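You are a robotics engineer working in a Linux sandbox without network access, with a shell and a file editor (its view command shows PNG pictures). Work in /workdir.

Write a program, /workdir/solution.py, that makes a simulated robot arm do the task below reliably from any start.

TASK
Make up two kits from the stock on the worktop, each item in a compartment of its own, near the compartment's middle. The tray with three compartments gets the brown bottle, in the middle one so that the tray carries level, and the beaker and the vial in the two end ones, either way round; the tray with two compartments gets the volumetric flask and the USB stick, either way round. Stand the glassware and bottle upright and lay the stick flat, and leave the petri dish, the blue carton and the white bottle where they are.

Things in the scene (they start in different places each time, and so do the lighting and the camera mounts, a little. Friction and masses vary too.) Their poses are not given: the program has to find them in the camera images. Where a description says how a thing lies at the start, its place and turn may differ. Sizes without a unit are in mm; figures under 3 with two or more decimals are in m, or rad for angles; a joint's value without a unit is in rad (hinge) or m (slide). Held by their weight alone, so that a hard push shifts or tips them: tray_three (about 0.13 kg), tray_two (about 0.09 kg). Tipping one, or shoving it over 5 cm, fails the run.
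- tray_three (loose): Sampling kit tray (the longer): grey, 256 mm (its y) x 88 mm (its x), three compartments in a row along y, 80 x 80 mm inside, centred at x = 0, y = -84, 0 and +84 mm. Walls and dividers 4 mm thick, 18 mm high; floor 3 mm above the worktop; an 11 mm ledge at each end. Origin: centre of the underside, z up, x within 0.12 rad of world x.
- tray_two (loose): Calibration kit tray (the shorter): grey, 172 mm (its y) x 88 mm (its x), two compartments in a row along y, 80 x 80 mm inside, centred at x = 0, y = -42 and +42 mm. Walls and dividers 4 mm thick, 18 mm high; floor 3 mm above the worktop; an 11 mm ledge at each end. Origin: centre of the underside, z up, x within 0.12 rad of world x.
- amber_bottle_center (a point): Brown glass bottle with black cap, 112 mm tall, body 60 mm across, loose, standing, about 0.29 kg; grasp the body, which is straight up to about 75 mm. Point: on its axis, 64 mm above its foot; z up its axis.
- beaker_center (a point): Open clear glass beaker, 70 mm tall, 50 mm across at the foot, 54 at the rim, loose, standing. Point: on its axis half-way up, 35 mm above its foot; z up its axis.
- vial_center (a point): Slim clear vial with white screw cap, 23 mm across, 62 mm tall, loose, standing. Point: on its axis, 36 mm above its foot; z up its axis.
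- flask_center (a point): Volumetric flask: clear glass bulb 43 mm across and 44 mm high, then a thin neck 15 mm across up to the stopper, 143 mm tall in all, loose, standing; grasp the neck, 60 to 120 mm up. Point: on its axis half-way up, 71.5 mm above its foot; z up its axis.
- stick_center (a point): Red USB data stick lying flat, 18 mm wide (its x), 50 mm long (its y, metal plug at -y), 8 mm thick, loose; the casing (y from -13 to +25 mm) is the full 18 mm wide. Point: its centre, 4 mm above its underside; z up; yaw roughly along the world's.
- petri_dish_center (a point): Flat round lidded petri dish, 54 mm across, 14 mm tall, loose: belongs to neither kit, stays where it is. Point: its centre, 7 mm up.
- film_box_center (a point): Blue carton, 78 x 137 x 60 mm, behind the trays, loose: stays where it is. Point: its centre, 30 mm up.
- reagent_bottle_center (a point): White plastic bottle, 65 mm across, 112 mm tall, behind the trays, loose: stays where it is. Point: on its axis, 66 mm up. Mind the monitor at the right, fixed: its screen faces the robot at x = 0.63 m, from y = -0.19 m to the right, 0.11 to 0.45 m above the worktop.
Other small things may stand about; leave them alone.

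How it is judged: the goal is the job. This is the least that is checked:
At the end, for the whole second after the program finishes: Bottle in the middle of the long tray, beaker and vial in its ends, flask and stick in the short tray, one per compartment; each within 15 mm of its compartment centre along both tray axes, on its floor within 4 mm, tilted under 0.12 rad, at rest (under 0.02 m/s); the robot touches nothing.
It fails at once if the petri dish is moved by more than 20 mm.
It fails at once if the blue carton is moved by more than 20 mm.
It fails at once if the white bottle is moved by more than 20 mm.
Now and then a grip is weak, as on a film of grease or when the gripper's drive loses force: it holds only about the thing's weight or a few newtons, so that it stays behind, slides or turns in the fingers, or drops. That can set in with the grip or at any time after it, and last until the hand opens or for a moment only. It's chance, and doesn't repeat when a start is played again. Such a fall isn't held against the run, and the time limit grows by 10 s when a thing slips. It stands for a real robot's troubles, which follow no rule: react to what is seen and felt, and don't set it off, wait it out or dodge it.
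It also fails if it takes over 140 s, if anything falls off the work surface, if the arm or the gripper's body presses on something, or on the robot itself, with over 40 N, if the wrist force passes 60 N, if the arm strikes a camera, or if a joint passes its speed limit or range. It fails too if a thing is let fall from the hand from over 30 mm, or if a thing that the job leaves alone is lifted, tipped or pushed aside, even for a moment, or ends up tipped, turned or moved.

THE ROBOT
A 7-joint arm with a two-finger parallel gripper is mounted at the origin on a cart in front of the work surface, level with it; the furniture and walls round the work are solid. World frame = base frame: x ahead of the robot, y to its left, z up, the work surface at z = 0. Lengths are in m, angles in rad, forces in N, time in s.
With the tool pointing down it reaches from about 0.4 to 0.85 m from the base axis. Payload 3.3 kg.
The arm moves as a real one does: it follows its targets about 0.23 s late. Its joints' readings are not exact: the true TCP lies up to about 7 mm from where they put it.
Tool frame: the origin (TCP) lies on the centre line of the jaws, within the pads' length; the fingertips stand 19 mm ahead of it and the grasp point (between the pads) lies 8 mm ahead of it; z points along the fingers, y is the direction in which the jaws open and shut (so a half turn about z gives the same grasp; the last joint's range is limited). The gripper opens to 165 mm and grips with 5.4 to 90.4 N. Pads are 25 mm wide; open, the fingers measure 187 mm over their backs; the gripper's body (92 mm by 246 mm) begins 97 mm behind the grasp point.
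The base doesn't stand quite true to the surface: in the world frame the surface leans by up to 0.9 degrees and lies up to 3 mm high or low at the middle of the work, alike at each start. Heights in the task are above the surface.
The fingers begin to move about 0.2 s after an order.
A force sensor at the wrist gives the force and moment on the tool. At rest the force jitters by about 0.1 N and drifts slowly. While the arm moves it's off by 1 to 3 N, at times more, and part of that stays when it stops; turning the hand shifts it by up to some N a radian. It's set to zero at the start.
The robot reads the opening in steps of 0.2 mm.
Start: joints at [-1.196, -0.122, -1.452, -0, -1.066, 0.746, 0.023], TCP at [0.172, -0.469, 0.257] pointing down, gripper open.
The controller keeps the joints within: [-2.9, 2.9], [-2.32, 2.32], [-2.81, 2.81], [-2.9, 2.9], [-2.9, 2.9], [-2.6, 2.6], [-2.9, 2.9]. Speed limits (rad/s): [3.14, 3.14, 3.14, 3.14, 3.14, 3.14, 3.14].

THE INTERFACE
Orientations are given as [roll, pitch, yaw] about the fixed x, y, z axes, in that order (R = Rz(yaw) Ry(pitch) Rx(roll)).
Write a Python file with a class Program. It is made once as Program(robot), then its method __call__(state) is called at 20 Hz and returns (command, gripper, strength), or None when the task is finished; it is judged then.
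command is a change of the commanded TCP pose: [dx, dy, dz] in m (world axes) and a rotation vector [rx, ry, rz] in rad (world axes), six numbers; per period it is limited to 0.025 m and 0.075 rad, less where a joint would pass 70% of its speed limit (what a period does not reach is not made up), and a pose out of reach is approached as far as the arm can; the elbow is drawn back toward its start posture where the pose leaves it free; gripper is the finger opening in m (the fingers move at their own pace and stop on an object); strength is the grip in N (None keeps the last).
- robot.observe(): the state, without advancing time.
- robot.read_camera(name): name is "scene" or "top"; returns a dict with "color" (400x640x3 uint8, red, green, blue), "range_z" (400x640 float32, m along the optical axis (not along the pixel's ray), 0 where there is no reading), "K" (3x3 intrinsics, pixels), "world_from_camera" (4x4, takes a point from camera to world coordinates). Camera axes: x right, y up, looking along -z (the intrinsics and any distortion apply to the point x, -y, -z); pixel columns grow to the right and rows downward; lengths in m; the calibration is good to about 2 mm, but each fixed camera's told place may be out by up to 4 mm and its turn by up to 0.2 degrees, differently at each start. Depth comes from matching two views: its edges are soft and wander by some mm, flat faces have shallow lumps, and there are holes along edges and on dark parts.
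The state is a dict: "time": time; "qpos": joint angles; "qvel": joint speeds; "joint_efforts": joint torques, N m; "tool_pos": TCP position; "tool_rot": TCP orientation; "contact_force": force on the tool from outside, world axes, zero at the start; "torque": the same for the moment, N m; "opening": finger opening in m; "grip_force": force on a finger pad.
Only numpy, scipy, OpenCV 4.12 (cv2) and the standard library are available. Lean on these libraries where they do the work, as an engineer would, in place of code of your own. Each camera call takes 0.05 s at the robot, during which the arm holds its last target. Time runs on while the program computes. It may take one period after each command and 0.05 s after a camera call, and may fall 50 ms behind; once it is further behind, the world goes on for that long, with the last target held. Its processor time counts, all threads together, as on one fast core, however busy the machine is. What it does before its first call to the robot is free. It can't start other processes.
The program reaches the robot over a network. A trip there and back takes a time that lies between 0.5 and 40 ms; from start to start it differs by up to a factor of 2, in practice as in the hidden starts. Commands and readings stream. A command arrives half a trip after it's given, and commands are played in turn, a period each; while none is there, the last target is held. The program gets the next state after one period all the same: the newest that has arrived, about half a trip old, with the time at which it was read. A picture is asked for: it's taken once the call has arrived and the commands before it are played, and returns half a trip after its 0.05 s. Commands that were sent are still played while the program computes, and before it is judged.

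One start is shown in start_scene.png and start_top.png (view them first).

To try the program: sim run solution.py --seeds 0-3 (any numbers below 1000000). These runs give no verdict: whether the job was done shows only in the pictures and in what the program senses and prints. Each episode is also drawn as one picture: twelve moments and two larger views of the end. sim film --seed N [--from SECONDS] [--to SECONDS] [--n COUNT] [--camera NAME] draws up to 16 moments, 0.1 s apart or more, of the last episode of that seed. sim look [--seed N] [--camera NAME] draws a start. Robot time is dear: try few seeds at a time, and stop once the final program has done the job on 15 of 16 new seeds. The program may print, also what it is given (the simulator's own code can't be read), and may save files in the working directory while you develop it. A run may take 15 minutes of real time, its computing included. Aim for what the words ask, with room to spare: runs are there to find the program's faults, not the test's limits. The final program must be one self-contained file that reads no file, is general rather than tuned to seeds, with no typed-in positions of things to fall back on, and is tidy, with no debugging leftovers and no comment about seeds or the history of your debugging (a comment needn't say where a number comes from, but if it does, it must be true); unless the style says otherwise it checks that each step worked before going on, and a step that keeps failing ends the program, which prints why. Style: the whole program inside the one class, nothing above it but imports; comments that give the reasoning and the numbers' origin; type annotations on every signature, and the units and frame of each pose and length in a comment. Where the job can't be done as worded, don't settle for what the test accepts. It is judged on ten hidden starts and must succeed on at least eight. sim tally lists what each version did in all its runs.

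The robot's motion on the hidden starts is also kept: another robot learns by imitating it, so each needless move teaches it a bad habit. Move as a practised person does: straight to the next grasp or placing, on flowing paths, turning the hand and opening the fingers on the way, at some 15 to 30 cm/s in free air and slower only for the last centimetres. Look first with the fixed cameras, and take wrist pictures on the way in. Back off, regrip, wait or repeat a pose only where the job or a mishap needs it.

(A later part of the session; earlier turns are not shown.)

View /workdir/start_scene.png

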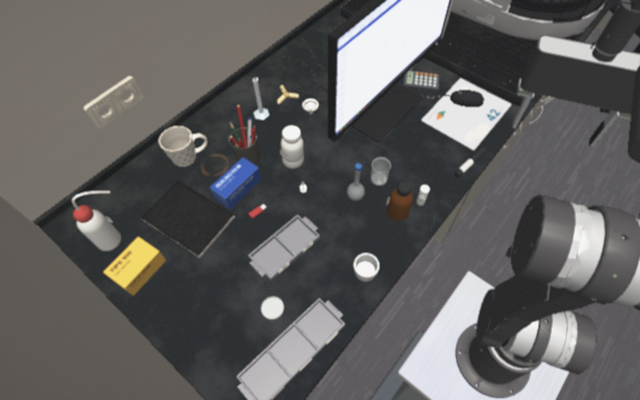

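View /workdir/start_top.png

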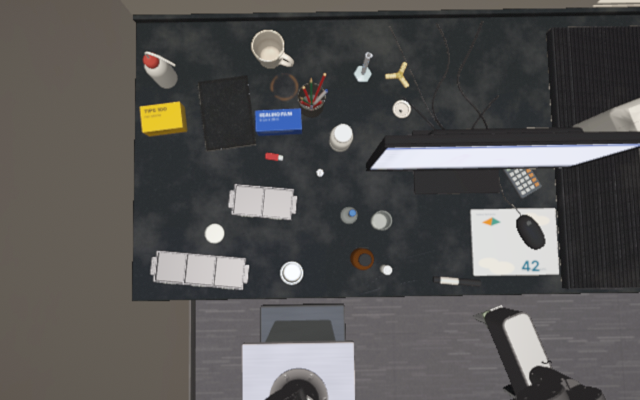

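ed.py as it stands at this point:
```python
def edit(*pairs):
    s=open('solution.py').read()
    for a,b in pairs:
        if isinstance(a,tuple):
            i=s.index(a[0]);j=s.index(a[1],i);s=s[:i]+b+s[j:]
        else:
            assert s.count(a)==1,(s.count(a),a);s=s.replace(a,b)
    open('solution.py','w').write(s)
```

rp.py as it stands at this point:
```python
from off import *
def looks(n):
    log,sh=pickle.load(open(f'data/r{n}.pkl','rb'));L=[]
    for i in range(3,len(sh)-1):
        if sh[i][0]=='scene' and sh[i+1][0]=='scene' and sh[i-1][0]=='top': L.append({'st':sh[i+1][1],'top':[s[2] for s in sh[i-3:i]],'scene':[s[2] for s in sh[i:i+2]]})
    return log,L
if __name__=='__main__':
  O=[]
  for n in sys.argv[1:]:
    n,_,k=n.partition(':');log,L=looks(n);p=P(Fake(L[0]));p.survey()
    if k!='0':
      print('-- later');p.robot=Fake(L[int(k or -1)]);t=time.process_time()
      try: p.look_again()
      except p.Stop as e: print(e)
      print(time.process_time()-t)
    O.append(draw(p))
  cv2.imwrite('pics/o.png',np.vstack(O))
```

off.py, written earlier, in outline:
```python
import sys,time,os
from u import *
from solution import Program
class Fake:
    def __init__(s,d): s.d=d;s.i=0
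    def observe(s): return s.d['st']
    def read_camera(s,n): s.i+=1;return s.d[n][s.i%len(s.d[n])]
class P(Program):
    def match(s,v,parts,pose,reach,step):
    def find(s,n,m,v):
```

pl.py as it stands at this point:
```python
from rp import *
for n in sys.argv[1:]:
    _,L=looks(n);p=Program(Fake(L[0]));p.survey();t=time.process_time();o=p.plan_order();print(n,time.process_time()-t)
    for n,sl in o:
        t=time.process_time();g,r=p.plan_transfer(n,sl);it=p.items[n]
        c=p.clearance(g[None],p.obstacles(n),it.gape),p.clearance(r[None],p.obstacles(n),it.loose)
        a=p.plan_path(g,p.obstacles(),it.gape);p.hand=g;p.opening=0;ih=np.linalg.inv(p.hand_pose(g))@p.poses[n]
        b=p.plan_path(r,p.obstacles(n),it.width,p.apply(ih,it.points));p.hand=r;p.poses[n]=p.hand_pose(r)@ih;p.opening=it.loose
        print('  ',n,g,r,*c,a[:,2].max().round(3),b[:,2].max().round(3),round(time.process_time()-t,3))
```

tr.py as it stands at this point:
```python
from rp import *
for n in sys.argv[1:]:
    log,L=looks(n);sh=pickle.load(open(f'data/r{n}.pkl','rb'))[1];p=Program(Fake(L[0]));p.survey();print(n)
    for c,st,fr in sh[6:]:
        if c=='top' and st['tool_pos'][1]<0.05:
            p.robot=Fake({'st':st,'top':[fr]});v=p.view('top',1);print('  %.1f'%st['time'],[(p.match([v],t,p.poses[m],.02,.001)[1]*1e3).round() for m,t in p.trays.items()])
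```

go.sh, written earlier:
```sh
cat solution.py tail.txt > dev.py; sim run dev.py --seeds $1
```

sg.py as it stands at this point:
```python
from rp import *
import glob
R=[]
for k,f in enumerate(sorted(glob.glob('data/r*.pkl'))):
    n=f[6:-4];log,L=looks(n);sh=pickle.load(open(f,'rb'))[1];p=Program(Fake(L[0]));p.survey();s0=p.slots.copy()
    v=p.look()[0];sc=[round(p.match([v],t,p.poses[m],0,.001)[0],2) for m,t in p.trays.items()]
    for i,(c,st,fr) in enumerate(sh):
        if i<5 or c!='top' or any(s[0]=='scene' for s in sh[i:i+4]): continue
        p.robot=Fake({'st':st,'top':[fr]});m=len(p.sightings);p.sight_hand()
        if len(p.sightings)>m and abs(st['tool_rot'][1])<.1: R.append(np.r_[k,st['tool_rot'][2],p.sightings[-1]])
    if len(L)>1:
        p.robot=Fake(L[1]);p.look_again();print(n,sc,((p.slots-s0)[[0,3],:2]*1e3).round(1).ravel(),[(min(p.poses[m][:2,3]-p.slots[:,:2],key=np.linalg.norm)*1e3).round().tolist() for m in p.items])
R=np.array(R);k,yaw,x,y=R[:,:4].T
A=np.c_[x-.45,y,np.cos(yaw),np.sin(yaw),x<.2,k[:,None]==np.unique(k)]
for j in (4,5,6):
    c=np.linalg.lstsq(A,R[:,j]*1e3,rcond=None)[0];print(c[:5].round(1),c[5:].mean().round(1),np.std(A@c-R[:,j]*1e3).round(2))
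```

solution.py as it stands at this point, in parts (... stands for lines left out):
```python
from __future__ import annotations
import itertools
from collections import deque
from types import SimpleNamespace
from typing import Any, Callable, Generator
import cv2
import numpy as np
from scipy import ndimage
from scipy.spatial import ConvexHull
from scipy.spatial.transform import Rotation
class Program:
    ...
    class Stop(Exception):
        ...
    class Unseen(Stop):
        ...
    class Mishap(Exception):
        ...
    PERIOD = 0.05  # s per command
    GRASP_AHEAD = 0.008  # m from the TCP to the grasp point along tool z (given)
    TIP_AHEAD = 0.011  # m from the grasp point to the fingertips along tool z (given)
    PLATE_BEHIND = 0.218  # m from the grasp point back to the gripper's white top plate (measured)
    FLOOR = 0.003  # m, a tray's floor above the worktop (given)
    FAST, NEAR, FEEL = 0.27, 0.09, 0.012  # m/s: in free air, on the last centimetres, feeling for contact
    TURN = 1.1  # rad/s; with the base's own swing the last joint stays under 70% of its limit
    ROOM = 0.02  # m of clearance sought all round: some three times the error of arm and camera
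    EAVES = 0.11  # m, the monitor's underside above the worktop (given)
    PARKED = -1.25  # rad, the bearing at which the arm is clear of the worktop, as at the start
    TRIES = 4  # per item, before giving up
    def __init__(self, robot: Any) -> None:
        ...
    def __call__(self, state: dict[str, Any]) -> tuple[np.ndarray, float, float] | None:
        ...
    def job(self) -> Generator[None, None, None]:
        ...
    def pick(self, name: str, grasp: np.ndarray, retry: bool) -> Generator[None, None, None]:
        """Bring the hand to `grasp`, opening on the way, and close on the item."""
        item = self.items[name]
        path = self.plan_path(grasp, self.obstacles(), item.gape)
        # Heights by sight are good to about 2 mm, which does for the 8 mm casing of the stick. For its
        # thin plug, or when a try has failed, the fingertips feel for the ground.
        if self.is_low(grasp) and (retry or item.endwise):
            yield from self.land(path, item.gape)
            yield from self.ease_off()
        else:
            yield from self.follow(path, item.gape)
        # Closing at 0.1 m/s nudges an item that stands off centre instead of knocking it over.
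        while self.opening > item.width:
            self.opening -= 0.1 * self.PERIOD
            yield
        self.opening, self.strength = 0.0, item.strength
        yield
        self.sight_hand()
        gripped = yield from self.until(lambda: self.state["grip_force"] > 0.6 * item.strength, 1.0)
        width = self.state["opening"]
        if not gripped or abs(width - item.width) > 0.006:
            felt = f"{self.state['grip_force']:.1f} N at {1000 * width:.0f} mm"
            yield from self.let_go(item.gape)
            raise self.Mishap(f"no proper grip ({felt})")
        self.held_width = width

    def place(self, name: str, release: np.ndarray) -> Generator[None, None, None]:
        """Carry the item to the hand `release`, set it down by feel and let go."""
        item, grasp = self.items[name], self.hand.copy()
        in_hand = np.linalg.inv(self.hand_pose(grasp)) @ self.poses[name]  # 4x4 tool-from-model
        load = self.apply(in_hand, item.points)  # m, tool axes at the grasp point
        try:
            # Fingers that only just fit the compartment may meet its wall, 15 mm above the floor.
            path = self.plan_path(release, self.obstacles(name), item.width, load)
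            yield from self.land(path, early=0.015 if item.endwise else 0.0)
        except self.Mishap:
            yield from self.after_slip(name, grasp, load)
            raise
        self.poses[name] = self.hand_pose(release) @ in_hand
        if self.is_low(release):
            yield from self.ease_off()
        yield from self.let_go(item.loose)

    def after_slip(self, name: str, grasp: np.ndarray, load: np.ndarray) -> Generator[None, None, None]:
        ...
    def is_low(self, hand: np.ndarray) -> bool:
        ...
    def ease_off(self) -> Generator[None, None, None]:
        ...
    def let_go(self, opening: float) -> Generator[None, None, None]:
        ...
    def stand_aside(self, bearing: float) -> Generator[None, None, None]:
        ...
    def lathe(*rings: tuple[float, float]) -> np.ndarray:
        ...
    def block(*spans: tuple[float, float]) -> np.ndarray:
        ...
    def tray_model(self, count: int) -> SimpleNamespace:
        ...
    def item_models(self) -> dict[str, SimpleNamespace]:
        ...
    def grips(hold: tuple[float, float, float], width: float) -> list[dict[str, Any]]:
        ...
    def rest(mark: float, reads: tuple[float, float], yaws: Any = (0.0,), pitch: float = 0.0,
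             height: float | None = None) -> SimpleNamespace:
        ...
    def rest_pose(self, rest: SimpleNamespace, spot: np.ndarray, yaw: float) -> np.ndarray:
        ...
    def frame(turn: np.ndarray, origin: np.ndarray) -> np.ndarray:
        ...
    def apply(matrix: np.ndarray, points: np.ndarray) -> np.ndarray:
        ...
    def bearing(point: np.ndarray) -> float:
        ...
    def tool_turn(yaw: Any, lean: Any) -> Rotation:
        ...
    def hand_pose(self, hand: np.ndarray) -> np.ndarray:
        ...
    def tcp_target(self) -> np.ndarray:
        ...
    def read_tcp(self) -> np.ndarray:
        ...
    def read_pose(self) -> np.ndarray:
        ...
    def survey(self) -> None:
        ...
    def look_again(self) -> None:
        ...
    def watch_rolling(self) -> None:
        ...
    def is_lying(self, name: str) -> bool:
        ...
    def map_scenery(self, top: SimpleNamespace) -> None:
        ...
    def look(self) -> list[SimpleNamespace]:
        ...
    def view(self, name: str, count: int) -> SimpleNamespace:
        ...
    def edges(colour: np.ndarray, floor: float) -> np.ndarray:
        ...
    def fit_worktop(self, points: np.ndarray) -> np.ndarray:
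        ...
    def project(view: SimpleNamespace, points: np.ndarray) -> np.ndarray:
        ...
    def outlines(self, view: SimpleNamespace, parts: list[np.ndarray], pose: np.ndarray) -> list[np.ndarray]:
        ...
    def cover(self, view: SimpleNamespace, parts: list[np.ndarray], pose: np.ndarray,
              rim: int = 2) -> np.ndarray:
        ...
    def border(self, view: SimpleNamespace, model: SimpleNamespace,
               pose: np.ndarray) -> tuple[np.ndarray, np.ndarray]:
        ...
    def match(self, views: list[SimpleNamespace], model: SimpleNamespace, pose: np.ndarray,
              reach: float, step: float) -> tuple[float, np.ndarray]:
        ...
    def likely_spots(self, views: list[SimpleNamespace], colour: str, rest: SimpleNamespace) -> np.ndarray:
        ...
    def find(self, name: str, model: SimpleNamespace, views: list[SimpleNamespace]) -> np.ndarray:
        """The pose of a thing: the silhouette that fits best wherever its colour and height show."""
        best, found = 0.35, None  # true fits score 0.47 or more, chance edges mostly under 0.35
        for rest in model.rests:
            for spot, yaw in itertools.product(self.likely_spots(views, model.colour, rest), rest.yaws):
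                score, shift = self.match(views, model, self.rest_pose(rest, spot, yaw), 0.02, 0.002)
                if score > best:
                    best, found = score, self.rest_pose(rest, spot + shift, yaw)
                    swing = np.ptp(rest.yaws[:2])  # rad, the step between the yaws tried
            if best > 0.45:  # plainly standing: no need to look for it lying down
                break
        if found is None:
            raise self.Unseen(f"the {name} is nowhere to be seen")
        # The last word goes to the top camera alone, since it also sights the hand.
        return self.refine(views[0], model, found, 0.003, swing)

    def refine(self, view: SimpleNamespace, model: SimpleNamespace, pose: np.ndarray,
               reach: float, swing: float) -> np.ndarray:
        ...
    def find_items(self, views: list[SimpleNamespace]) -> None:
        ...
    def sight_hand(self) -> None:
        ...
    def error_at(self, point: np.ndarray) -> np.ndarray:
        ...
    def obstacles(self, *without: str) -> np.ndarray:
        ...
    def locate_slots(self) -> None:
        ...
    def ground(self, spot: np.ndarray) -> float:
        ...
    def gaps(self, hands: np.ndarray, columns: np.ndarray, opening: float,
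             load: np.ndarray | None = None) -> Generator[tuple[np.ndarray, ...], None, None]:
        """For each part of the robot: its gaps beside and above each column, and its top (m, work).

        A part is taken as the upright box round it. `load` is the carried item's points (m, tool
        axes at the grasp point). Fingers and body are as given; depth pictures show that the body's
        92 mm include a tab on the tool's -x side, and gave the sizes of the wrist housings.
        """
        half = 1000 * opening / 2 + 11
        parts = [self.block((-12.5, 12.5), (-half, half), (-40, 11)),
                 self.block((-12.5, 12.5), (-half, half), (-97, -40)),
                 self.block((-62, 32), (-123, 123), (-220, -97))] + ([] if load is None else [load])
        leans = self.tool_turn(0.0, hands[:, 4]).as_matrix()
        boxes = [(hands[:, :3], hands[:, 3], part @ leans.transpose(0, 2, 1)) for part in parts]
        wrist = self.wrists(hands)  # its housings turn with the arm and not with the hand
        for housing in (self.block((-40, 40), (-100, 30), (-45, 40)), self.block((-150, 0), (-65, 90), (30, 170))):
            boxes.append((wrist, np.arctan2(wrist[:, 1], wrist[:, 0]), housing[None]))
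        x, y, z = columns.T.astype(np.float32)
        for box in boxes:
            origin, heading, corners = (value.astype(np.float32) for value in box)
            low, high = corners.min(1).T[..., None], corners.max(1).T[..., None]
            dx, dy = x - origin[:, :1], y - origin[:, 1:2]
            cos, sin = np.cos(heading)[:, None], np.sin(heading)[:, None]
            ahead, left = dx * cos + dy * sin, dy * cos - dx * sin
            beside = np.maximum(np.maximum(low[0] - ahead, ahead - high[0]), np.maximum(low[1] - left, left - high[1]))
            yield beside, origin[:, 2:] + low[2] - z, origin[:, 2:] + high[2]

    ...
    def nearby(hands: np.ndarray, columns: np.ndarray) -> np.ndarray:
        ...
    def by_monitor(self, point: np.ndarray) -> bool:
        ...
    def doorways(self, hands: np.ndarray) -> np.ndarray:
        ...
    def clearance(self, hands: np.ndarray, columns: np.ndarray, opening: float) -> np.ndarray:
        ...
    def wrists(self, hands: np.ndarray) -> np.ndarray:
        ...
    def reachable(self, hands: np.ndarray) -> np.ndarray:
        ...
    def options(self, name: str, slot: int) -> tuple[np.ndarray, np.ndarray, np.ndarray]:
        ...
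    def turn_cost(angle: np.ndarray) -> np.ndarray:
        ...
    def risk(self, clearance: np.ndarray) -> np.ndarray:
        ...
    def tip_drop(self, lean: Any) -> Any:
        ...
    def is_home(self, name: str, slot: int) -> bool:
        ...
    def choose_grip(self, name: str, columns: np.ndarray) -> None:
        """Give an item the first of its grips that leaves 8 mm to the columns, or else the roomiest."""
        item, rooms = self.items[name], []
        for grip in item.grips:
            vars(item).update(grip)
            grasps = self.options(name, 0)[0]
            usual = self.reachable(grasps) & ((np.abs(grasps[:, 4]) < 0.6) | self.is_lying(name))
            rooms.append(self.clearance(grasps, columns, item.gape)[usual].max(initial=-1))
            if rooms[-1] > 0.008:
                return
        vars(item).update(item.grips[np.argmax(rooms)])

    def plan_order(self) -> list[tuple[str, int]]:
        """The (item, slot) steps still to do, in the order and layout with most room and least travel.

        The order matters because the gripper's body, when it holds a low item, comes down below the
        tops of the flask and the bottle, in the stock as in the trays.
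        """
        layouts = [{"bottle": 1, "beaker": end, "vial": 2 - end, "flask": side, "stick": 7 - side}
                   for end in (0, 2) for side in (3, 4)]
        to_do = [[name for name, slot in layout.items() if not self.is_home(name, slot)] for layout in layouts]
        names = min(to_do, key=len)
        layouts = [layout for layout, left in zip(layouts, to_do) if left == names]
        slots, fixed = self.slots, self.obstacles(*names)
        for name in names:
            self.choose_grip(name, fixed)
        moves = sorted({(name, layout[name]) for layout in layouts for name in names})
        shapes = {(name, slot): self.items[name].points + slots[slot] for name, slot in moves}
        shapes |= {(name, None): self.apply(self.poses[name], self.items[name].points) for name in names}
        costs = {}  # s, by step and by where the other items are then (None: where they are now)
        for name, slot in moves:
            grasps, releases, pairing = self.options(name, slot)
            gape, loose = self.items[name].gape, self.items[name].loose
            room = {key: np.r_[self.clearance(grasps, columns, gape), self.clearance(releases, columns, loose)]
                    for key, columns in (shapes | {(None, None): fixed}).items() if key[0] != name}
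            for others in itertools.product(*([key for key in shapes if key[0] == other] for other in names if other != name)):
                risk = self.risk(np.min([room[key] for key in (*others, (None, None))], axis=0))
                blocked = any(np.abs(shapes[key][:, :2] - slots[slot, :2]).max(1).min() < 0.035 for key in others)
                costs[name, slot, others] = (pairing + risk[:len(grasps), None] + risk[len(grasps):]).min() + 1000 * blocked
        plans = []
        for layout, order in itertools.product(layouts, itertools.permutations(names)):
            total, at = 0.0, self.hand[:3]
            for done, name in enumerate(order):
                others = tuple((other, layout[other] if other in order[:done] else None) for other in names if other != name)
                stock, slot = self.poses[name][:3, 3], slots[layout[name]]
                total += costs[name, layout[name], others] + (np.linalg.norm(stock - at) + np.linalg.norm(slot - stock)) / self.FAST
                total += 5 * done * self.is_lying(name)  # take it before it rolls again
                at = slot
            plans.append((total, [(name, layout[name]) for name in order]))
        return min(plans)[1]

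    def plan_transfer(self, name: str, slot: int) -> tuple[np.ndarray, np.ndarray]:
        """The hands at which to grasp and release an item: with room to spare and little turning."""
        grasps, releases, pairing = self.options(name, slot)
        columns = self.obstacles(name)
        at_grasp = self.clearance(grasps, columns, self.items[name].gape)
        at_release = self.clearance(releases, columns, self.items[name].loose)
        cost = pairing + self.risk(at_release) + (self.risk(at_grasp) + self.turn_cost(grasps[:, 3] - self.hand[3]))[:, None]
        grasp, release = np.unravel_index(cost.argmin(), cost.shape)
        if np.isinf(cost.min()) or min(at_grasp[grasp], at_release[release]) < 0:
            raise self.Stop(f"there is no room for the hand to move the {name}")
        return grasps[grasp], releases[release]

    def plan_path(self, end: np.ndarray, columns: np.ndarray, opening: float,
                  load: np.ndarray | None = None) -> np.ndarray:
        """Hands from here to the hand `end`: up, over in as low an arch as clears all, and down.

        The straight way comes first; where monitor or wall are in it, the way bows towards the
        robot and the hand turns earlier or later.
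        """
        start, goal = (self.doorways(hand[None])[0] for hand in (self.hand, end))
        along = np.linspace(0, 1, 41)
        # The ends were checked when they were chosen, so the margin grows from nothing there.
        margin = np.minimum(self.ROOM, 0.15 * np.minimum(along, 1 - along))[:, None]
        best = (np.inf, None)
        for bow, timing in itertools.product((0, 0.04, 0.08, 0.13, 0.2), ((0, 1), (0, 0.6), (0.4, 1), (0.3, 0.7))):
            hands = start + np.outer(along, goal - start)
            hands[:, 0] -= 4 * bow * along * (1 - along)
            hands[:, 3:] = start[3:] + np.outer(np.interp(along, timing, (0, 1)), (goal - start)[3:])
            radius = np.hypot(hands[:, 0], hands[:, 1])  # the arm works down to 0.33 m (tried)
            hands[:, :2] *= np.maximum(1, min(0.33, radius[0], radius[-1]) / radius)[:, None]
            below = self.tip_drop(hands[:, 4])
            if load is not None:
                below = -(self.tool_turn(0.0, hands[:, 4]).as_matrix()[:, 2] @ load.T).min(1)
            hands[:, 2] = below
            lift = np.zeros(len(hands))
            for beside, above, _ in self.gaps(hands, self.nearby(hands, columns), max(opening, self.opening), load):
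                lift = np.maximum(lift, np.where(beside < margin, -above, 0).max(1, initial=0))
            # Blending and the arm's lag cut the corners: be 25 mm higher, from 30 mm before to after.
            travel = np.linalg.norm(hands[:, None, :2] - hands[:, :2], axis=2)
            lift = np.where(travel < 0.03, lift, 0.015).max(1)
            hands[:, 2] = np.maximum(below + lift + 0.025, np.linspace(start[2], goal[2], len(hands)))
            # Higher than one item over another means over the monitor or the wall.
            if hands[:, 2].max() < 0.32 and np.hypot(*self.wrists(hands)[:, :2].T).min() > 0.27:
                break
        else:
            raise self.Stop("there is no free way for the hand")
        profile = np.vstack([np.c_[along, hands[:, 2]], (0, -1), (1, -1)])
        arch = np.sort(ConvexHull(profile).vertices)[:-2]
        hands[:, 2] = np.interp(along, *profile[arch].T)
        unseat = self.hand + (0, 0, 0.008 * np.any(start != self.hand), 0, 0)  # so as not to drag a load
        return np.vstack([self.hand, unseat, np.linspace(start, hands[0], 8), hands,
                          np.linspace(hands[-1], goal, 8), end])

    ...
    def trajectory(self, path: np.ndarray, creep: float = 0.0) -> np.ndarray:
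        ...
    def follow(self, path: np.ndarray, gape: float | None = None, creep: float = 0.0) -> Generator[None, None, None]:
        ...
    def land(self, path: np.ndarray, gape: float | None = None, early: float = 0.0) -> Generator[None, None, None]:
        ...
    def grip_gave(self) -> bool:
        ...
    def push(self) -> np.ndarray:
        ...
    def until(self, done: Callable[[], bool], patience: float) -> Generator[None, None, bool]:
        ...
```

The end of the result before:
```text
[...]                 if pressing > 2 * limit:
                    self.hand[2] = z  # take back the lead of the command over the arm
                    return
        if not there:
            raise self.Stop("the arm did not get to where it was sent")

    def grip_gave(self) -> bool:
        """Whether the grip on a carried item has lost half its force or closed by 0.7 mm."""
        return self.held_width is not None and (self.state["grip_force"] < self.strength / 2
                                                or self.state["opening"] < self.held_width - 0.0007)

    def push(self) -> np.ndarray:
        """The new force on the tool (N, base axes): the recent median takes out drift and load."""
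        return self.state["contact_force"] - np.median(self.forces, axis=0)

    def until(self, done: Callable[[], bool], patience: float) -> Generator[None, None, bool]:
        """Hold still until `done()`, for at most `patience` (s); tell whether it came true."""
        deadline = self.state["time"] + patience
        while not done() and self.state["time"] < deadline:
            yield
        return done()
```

```bash
cd /workdir; sed -i 's/def pick(s,n,g):/def pick(s,n,g,k):/;s/super().pick(n,g)/super().pick(n,g,k)/' tail.txt
python3 - <<'E'
from ed import edit
edit(("        best = (np.inf, None)\n",""),
(("        # Closing at 0.1 m/s nudges","    def place("),'''        for _ in range(2):  # a grip that is on the item but feels weak is renewed on the spot
            firm = yield from self.close_on(item)
            width, force = self.state["opening"], self.state["grip_force"]  # m, N
            on_item = abs(width - item.width) < 0.006
            if firm and on_item:
                self.held_width = width
                return
            yield from self.let_go(item.gape)
            if not on_item:
                break
        raise self.Mishap(f"no proper grip ({force:.1f} N at {1000 * width:.0f} mm)")

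    def close_on(self, item: SimpleNamespace) -> Generator[None, None, bool]:
        """Close the fingers, sighting the resting hand meanwhile; tell whether they grip firmly."""
        # Closing at 0.1 m/s nudges an item that stands off centre instead of knocking it over.
        while self.opening > item.width:
            self.opening -= 0.1 * self.PERIOD
            yield
        self.opening, self.strength = 0.0, item.strength
        yield
        self.sight_hand()
        return (yield from self.until(lambda: self.state["grip_force"] > 0.6 * item.strength, 0.6))

'''))
E
awk 'length>118{print FILENAME":"FNR": "$0}' solution.py
cat > syn.py <<'E'
from rp import *
from scipy.spatial.transform import Rotation as Ro
from scipy.signal import lfilter
_,L=looks(96723);p=Program(Fake(L[0]));p.survey();h0=p.hand.copy()
p.scenery=p.scenery[~((p.scenery[:,0]<.42)&(p.scenery[:,1]>.3)&(p.scenery[:,2]<.03)&(p.scenery[:,1]<.46))]
low=p.scenery[p.scenery[:,2]<.3];rad=dict(bottle=.03,flask=.022,stick=.026,beaker=.027,vial=.012)
def mingap(path,cols,op,load=None):
    h=p.trajectory(path);h=np.vstack([h,[h[-1]]*6]);a=np.exp(-.05/.13);h=lfilter([1-a],[1,-a],h-h[0],axis=0)+h[0]
    u=np.where(cols[:,2]>.3,.11,0)
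    m=(np.linalg.norm(h[:,:2]-h[0,:2],axis=1)>.003)&(np.linalg.norm(h[:,:2]-h[-1,:2],axis=1)>.003)
    g=min(np.max([b,a,u-t],axis=0).min() for b,a,t in p.gaps(h[m],cols,op))
    if load is not None:
        for x in h[m]:
            P=p.apply(p.hand_pose(x),load);c=cols[(np.linalg.norm(cols[:,:2]-x[:2],axis=1)<.06)&((cols[:,2]<.3)|(P[:,2].max()>.105))]
            if len(c): g=min(g,np.maximum(np.linalg.norm(P[:,None,:2]-c[:,:2],axis=2),P[:,None,2]-c[:,2]).min())
    return g
for seed in range(int(sys.argv[1]),int(sys.argv[2])):
    r=np.random.default_rng(seed);p.hand=h0.copy();p.opening=.165
    while 1:
        a=r.uniform((.33,.08),(.63,.305));b=r.uniform((.33,.07),(.63,.31))
        if abs(a[0]-b[0])>.115 and np.hypot(a[0],a[1]-.084)>.36 and np.hypot(*b)>.39: break
    for n,c in (('long tray',a),('short tray',b)): p.poses[n]=p.frame(Ro.from_euler('z',r.uniform(-.12,.12)).as_matrix(),np.r_[c,0])
    p.locate_slots();T=np.vstack([low]+[p.apply(p.poses[n],t.points) for n,t in p.trays.items()]);D=[]
    for n in p.items:
        while 1:
            c=r.uniform((.29,-.45),(.7,.06))
            if .42<np.hypot(*c)<.71 and not(c[0]>.575 and c[1]<-.175) and np.linalg.norm(T[:,:2]-c,axis=1).min()>rad[n]+.02 and all(np.linalg.norm(c-d)>rad[n]+q+.018 for d,q in D): break
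        D.append((c,rad[n]));p.poses[n]=p.frame(Ro.from_euler('z',r.normal(0,.45)*(n=='stick')).as_matrix(),np.r_[c,0])
    try:
      for n,sl in p.plan_order():
        it=p.items[n];g,rl=p.plan_transfer(n,sl)
        A=p.plan_path(g,p.obstacles(),it.gape);last=[k for k in p.items if np.linalg.norm(p.poses[k][:2,3]-p.hand[:2])<.02]
        g1=mingap(A,p.obstacles(n,*last),min(it.gape,p.opening));p.hand=g;p.opening=0;ih=np.linalg.inv(p.hand_pose(g))@p.poses[n];ld=p.apply(ih,it.points)
        B=p.plan_path(rl,p.obstacles(n),it.width,ld);g2=mingap(B,p.obstacles(n),it.width,ld);p.hand=rl;p.poses[n]=p.hand_pose(rl)@ih;p.opening=it.loose
        if min(g1,g2)<.005 or abs(g[4])>.6: print(seed,n,g.round(3),'gaps %.4f %.4f'%(g1,g2),it.endwise)
    except p.Stop as e: print(seed,'STOP',n,e,p.poses[n][:2,3],p.poses[n][:2,0],p.hand)
E
for k in 0 1 2 3; do python3 syn.py $((k*50)) $((k*50+50)) > syn$k.log 2>&1 & done; wait; cat syn?.log
python3 - <<'E'
from off import *
import glob
M=[]
for f in glob.glob('data/r*.pkl'):
    try: log=pickle.load(open(f,'rb'))[0]
    except Exception: continue
    F=np.array([l[0]['contact_force'][2] for l in log]);P=np.array([l[0]['tool_pos'] for l in log]);S=np.array([l[2] for l in log])
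    for i in range(24,len(log)-3):
        if log[i][4] and np.linalg.norm((P-S)[i,:2])<.012 and P[i+3,2]<P[i,2]-.004: M.append(F[i]-np.median(F[i-23:i+1]))
print(len(M),np.sort(M)[-8:])
E
```

```text
solution.py:663:             beside = np.maximum(np.maximum(low[0] - ahead, ahead - high[0]), np.maximum(low[1] - left, left - high[1]))
solution.py:805:             for others in itertools.product(*([key for key in shapes if key[0] == other] for other in names if other != name)):
solution.py:808:                 costs[name, slot, others] = (pairing + risk[:len(grasps), None] + risk[len(grasps):]).min() + 1000 * blocked
solution.py:813:                 others = tuple((other, layout[other] if other in order[:done] else None) for other in names if other != name)
solution.py:815:                 total += costs[name, layout[name], others] + (np.linalg.norm(stock - at) + np.linalg.norm(slot - stock)) / self.FAST
solution.py:827:         cost = pairing + self.risk(at_release) + (self.risk(at_grasp) + self.turn_cost(grasps[:, 3] - self.hand[3]))[:, None]
solution.py:883:         spans = np.maximum(np.linalg.norm(legs[:, :3], axis=1) / speeds, np.linalg.norm(legs[:, 3:], axis=1) / turning)
4 STOP stick there is no room for the hand to move the stick [ 0.675  -0.1532] [0.9968 0.0803] [0.6209 0.2005 0.098  2.4592 0.    ]
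24 bottle [ 0.665 -0.145  0.056  1.563  0.3  ] gaps 0.0051 0.0040 False
57 vial [ 0.674 -0.15   0.042  2.567  0.8  ] gaps 0.0118 0.0143 False
64 vial [ 0.658 -0.145  0.042  2.754  0.8  ] gaps 0.0126 0.0202 False
65 STOP vial there is no room for the hand to move the vial [ 0.6958 -0.1369] [1. 0.] [0.6125 0.2138 0.059  1.9567 0.    ]
78 vial [ 0.648 -0.166  0.042  5.502 -0.3  ] gaps 0.0041 0.0058 False
84 vial [ 0.693 -0.151  0.042  5.446 -0.8  ] gaps 0.0140 0.0188 False
91 stick [ 0.513 -0.34   0.016  5.105 -0.3  ] gaps 0.0027 0.0033 False
96 bottle [ 0.675 -0.143  0.056  1.826  0.3  ] gaps 0.0047 0.0036 False
98 STOP stick there is no room for the hand to move the stick [ 0.681  -0.1517] [ 0.9915 -0.1301] [0.5254 0.1236 0.051  2.3028 0.    ]
103 STOP stick there is no room for the hand to move the stick [ 0.6681 -0.1191] [ 0.8889 -0.4582] [0.5913 0.0194 0.045  3.1899 0.    ]
131 stick [ 0.624 -0.132  0.018  3.199  0.8  ] gaps 0.0081 0.0157 True
656 [1.7731 1.8201 1.8776 2.0232 2.1612 2.3244 2.5792 2.809 ]
```

```bash
cd /workdir; python3 - <<'E'
from ed import edit
edit(("""                 self.block((-62, 32), (-123, 123), (-220, -97))] + ([] if load is None else [load])
""","""                 *([] if load is None else [load])]
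        # In slices, the body is boxed closely even when it leans.
        parts += [self.block((-62, 32), (-123, 123), z) for z in ((-125, -97), (-165, -125), (-220, -165))]
"""),
(("            usual = self.reach","            if rooms[-1]"),'''            room = self.clearance(grasps, columns, item.gape)
            if not self.is_lying(name):  # a steep lean is a last resort, however roomy
                room = np.where(np.abs(grasps[:, 4]) < 0.6, room, np.minimum(room, 0.003))
            rooms.append(room[self.reachable(grasps)].max(initial=-1))
'''),
("np.maximum(np.maximum(low[0] - ahead, ahead - high[0]), np.maximum","np.maximum(np.maximum(low[0] - ahead, ahead - high[0]),\n                                np.maximum"),
(("        slots, fixed = self.slots","        return min(plans)"),'''        costs = self.step_costs(names, {(name, layout[name]) for layout in layouts for name in names})
        plans = []
        for layout, order in itertools.product(layouts, itertools.permutations(names)):
            total, at = 0.0, self.hand[:3]  # s; m, work frame
            for done, name in enumerate(order):
                others = tuple((other, layout[other] if other in order[:done] else None)
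                               for other in names if other != name)
                stock, slot = self.poses[name][:3, 3], self.slots[layout[name]]
                total += costs[name, layout[name], others]
                total += (np.linalg.norm(stock - at) + np.linalg.norm(slot - stock)) / self.FAST
                total += 5 * done * self.is_lying(name)  # take it before it rolls again
                at = slot
            plans.append((total, [(name, layout[name]) for name in order]))
'''),
("    def plan_transfer(",'''    def step_costs(self, names: list[str], steps: set[tuple[str, int]]) -> dict[tuple, float]:
        """The cost (s) of each (item, slot) step, for each way in which the other named items may stand.

        Each of those is listed as (item, slot), with slot None while it is where it is now.
        """
        fixed, costs = self.obstacles(*names), {}
        for name in names:
            self.choose_grip(name, fixed)
        shapes = {(name, slot): self.items[name].points + self.slots[slot] for name, slot in steps}
        shapes |= {(name, None): self.apply(self.poses[name], self.items[name].points) for name in names}
        for name, slot in steps:
            grasps, releases, pairing = self.options(name, slot)
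            gape, loose = self.items[name].gape, self.items[name].loose
            room = {}  # m left by one obstacle at each grasp, then at each release
            for key, columns in [entry for entry in shapes.items() if entry[0][0] != name] + [(None, fixed)]:
                room[key] = np.r_[self.clearance(grasps, columns, gape), self.clearance(releases, columns, loose)]
                if key and np.abs(columns[:, :2] - self.slots[slot, :2]).max(1).min() < 0.035:
                    room[key][:] = -self.ROOM  # that item has fallen into this compartment
            places = [[key for key in shapes if key[0] == other] for other in names if other != name]
            for others in itertools.product(*places):
                risk = self.risk(np.min([room[key] for key in (*others, None)], axis=0))
                costs[name, slot, others] = (pairing + risk[:len(grasps), None] + risk[len(grasps):]).min()
        return costs

    def plan_transfer('''),
("        cost = pairing + self.risk(at_release) + (self.risk(at_grasp) + self.turn_cost(grasps[:, 3] - self.hand[3]))[:, None]\n",
"        taking = self.risk(at_grasp) + self.turn_cost(grasps[:, 3] - self.hand[3])\n        cost = taking[:, None] + pairing + self.risk(at_release)\n"),
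("axis=1) / speeds, np.linalg","axis=1) / speeds,\n                           np.linalg"),
("  # true fits score 0.47 or more, chance edges mostly under 0.35","  # true fits were seen to score 0.47 or more"),
)
E
for s in 4 65 98 103; do python3 syn.py $s $((s+1)); done; python3 pl.py 27495 | head -1; sh go.sh 102 | grep -v sight; python3 tr.py 86882 | tail -1; sh go.sh 104-106 | grep -v sight
```

```text
4 STOP stick there is no room for the hand to move the stick [ 0.675  -0.1532] [0.9968 0.0803] [0.6209 0.2005 0.098  1.9879 0.    ]
65 STOP vial there is no room for the hand to move the vial [ 0.6958 -0.1369] [1. 0.] [0.6125 0.2138 0.059  1.9567 0.    ]
98 STOP stick there is no room for the hand to move the stick [ 0.681  -0.1517] [ 0.9915 -0.1301] [0.5299 0.2075 0.059  0.8891 0.    ]
103 STOP stick there is no room for the hand to move the stick [ 0.6681 -0.1191] [ 0.8889 -0.4582] [0.5913 0.0194 0.045  3.1899 0.    ]
27495 0.6183347800000001
seed 102: ran (47.14 s, 3.0 s of it while the program computed)
  peaks (forces smoothed over 0.04 s; joint_speed as a share of its limit): {'wrist_N': 9.14, 'joint_speed': 0.5}
  printed:
    4.7 pick bottle [ 0.412 -0.332  0.056  1.885  0.   ] off [ 0.1 -0.3  0.4] w 59.1 F 16.0
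    5.5 s, bottle: it slipped from the fingers; looking again
    11.6 pick bottle [ 0.413 -0.33   0.056  1.257  0.   ] off [ 0.  -0.7  0.2] w 59.1 F 16.0
    15.7  put bottle [0.62  0.134 0.059 1.257 0.   ] off [ 0.3 -0.3  0. ] Fz 2.7
    19.6 pick stick [ 0.451 -0.257  0.013  2.332  0.   ] off [-0.3 -0.3  0.2] w 17.9 F 12.0
    23.6  put stick [0.465 0.174 0.016 3.054 0.   ] off [-2.  -1.1 -1. ] Fz 8.3
    26.6 pick beaker [ 0.441 -0.148  0.048  3.613  0.   ] off [-0.3 -0.2  0.1] w 52.3 F 12.0
    30.0  put beaker [0.62  0.05  0.051 4.084 0.   ] off [-0.1 -0.7 -0.2] Fz 5.6
    32.6 pick flask [ 0.532 -0.087  0.095  3.997  0.   ] off [-0.3 -0.2  0. ] w 14.7 F 12.0
    36.0  put flask [0.476 0.257 0.098 3.997 0.   ] off [ 0.1 -0.3 -1.4] Fz 9.1
    38.7 pick vial [0.488 0.046 0.042 3.927 0.   ] off [-0.3 -0.1  0.3] w 22.7 F 12.0
    41.9  put vial [0.62  0.218 0.045 3.927 0.   ] off [-0.  -0.2  0.2] Fz 7.3
    Both kits are complete after 45.4 s.
    bottle 1 [0.  2.5]; flask 4 [-1.2 -1.8]; stick 3 [ 0.2 -1. ]; beaker 0 [-2.5 -1. ]; vial 2 [0.  2.5]; file 86882
seed 102 drawn, picture: /workdir/pics/film_31_102.png
1 run
  45.2 [array([0., 0.]), array([0., 0.])]
seed 104: ran (40.73 s, 2.08 s of it while the program computed)
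  peaks (forces smoothed over 0.04 s; joint_speed as a share of its limit): {'wrist_N': 7.94, 'joint_speed': 0.29}
  printed:
    4.5 pick beaker [ 0.407 -0.399  0.048  1.947  0.   ] off [ 0.1 -0.3  0.2] w 51.9 F 12.0
    8.2  put beaker [0.482 0.1   0.051 1.947 0.   ] off [ 0.7 -0.8  0.3] Fz 8.0
    11.3 pick flask [ 0.564 -0.186  0.095  2.501  0.3  ] off [ 0.1 -0.1  0.2] w 14.7 F 11.9
    14.0  put flask [0.608 0.035 0.098 2.501 0.3  ] off [ 1.  -0.5 -0.5] Fz 6.5
    17.3 pick stick [ 0.464 -0.181  0.013  1.129  0.   ] off [ 0.1 -0.1  0.2] w 17.9 F 12.0
    21.2  put stick [0.609 0.123 0.016 1.558 0.   ] off [-0.9 -0.5  0.8] Fz 8.0
    24.2 pick bottle [ 0.685 -0.064  0.056  1.476  0.   ] off [ 0.5 -0.   0.1] w 59.3 F 16.0
    28.0  put bottle [0.477 0.184 0.059 1.476 0.   ] off [ 0.8  0.1 -1.2] Fz 3.2
    31.4 pick vial [ 0.382 -0.199  0.042  1.476  0.   ] off [ 0.2 -0.1  0.3] w 22.7 F 12.0
    35.4  put vial [0.472 0.267 0.045 1.476 0.   ] off [0.9 0.4 0.4] Fz 7.3
    Both kits are complete after 38.9 s.
    bottle 1 [-1.5 -0.5]; flask 3 [ 0. -2.]; stick 4 [-2.  1.]; beaker 0 [-3.7 -6.2]; vial 2 [-1.8  4.2]; file 17834
seed 105: ran (45.44 s, 2.42 s of it while the program computed)
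  peaks (forces smoothed over 0.04 s; joint_speed as a share of its limit): {'wrist_N': 9.42, 'joint_speed': 0.41}
  printed:
    5.2 pick beaker [ 0.512 -0.39   0.048  2.827  0.   ] off [ 0.1 -0.3  0.1] w 52.1 F 12.0
    10.3  put beaker [0.341 0.366 0.051 2.042 0.   ] off [ 0.8  0.5 -1.8] Fz 8.8
    13.6 pick stick [0.465 0.015 0.013 1.301 0.   ] off [ 0.1  0.1 -0. ] w 17.9 F 12.0
    16.6  put stick [0.621 0.164 0.016 1.583 0.   ] off [-1.3 -0.6 -1.3] Fz 7.8
    21.8 pick vial [ 0.628 -0.156  0.042  5.027 -0.3  ] off [ 0.2 -0.1  0.1] w 22.7 F 12.0
    25.7  put vial [ 0.341  0.198  0.045  5.027 -0.3  ] off [ 0.4  0.4 -1. ] Fz 10.0
    29.3 pick flask [ 0.429 -0.252  0.095  5.039  0.   ] off [ 0.2 -0.  -0.2] w 14.7 F 12.0
    32.8  put flask [0.623 0.076 0.098 5.039 0.   ] off [ 1.4 -0.6  0. ] Fz 9.6
    36.0 pick bottle [ 0.546 -0.216  0.056  5.341 -0.3  ] off [ 0.7  0.3 -0. ] w 59.3 F 16.0
    40.1  put bottle [ 0.341  0.282  0.059  5.184 -0.3  ] off [ 0.5  0.3 -0.6] Fz 8.6
    Both kits are complete after 43.6 s.
    bottle 1 [0.  0.5]; flask 3 [-1.5 -1.5]; stick 4 [-2.5  1.5]; beaker 2 [ 1.5 -4. ]; vial 0 [-1.5  2. ]; file 44042
seed 106: ran (63.76 s, 3.02 s of it while the program computed)
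  peaks (forces smoothed over 0.04 s; joint_speed as a share of its limit): {'wrist_N': 25.58, 'joint_speed': 0.68}
  printed:
    4.7 pick beaker [ 0.471 -0.364  0.048  1.81   0.   ] off [ 0.2 -0.2  0.1] w 52.3 F 12.0
    8.5  put beaker [0.369 0.148 0.051 1.81  0.   ] off [ 0.9 -0.5 -0.3] Fz 9.3
    11.5 pick flask [ 0.504 -0.112  0.095  1.822  0.   ] off [ 0.2  0.  -0. ] w 14.7 F 11.9
    15.2  put flask [0.543 0.322 0.098 1.822 0.   ] off [ 0.7 -0.1  0.3] Fz 5.6
    20.7 pick stick [ 0.557 -0.278  0.018  0.736 -0.8  ] off [-0.3  0.9 -1.8] w 49.1 F 12.0
    21.1 s, stick: it slipped from the fingers; looking again
    30.5 pick stick [ 0.565 -0.289  0.018  2.381  0.8  ] off [-2.7 -1.5 -0.3] w 17.5 F 12.0
    36.1  put stick [0.534 0.239 0.021 3.079 0.8  ] off [-2.1 -1.5 -1.2] Fz 6.9
    39.1 pick bottle [ 0.504 -0.011  0.056  3.538  0.   ] off [ 1.2  9.8 -9.1] w 59.0 F 16.0
    42.2  put bottle [0.375 0.231 0.059 3.852 0.   ] off [  3.3  12.6 -14.8] Fz 26.6
    45.8 pick vial [ 0.418 -0.179  0.042  3.852  0.   ] off [ 0.7 10.4 -8.9] w 22.7 F 12.0
    49.7  put vial [0.382 0.315 0.045 3.852 0.   ] off [  2.5  12.3 -13. ] Fz 25.3
    56.6 pick vial [0.382 0.327 0.045 2.438 0.   ] off [ 0.2 -0.3  0.2] w 22.7 F 12.0
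    58.9  put vial [0.382 0.315 0.045 1.967 0.   ] off [ 0.4 -0.  -0.8] Fz 7.1
    Both kits are complete after 62.0 s.
    bottle 1 [-0.5  6.5]; flask 4 [ 1.9 -2.4]; stick 3 [ 1.1 -2.6]; beaker 0 [ 0.3 -4.2]; vial 2 [-0.8 -0.3]; file 26142
seed 104 drawn, picture: /workdir/pics/film_34_104.png
seed 105 drawn, picture: /workdir/pics/film_34_105.png
seed 106 drawn, picture: /workdir/pics/film_34_106.png
3 run
```

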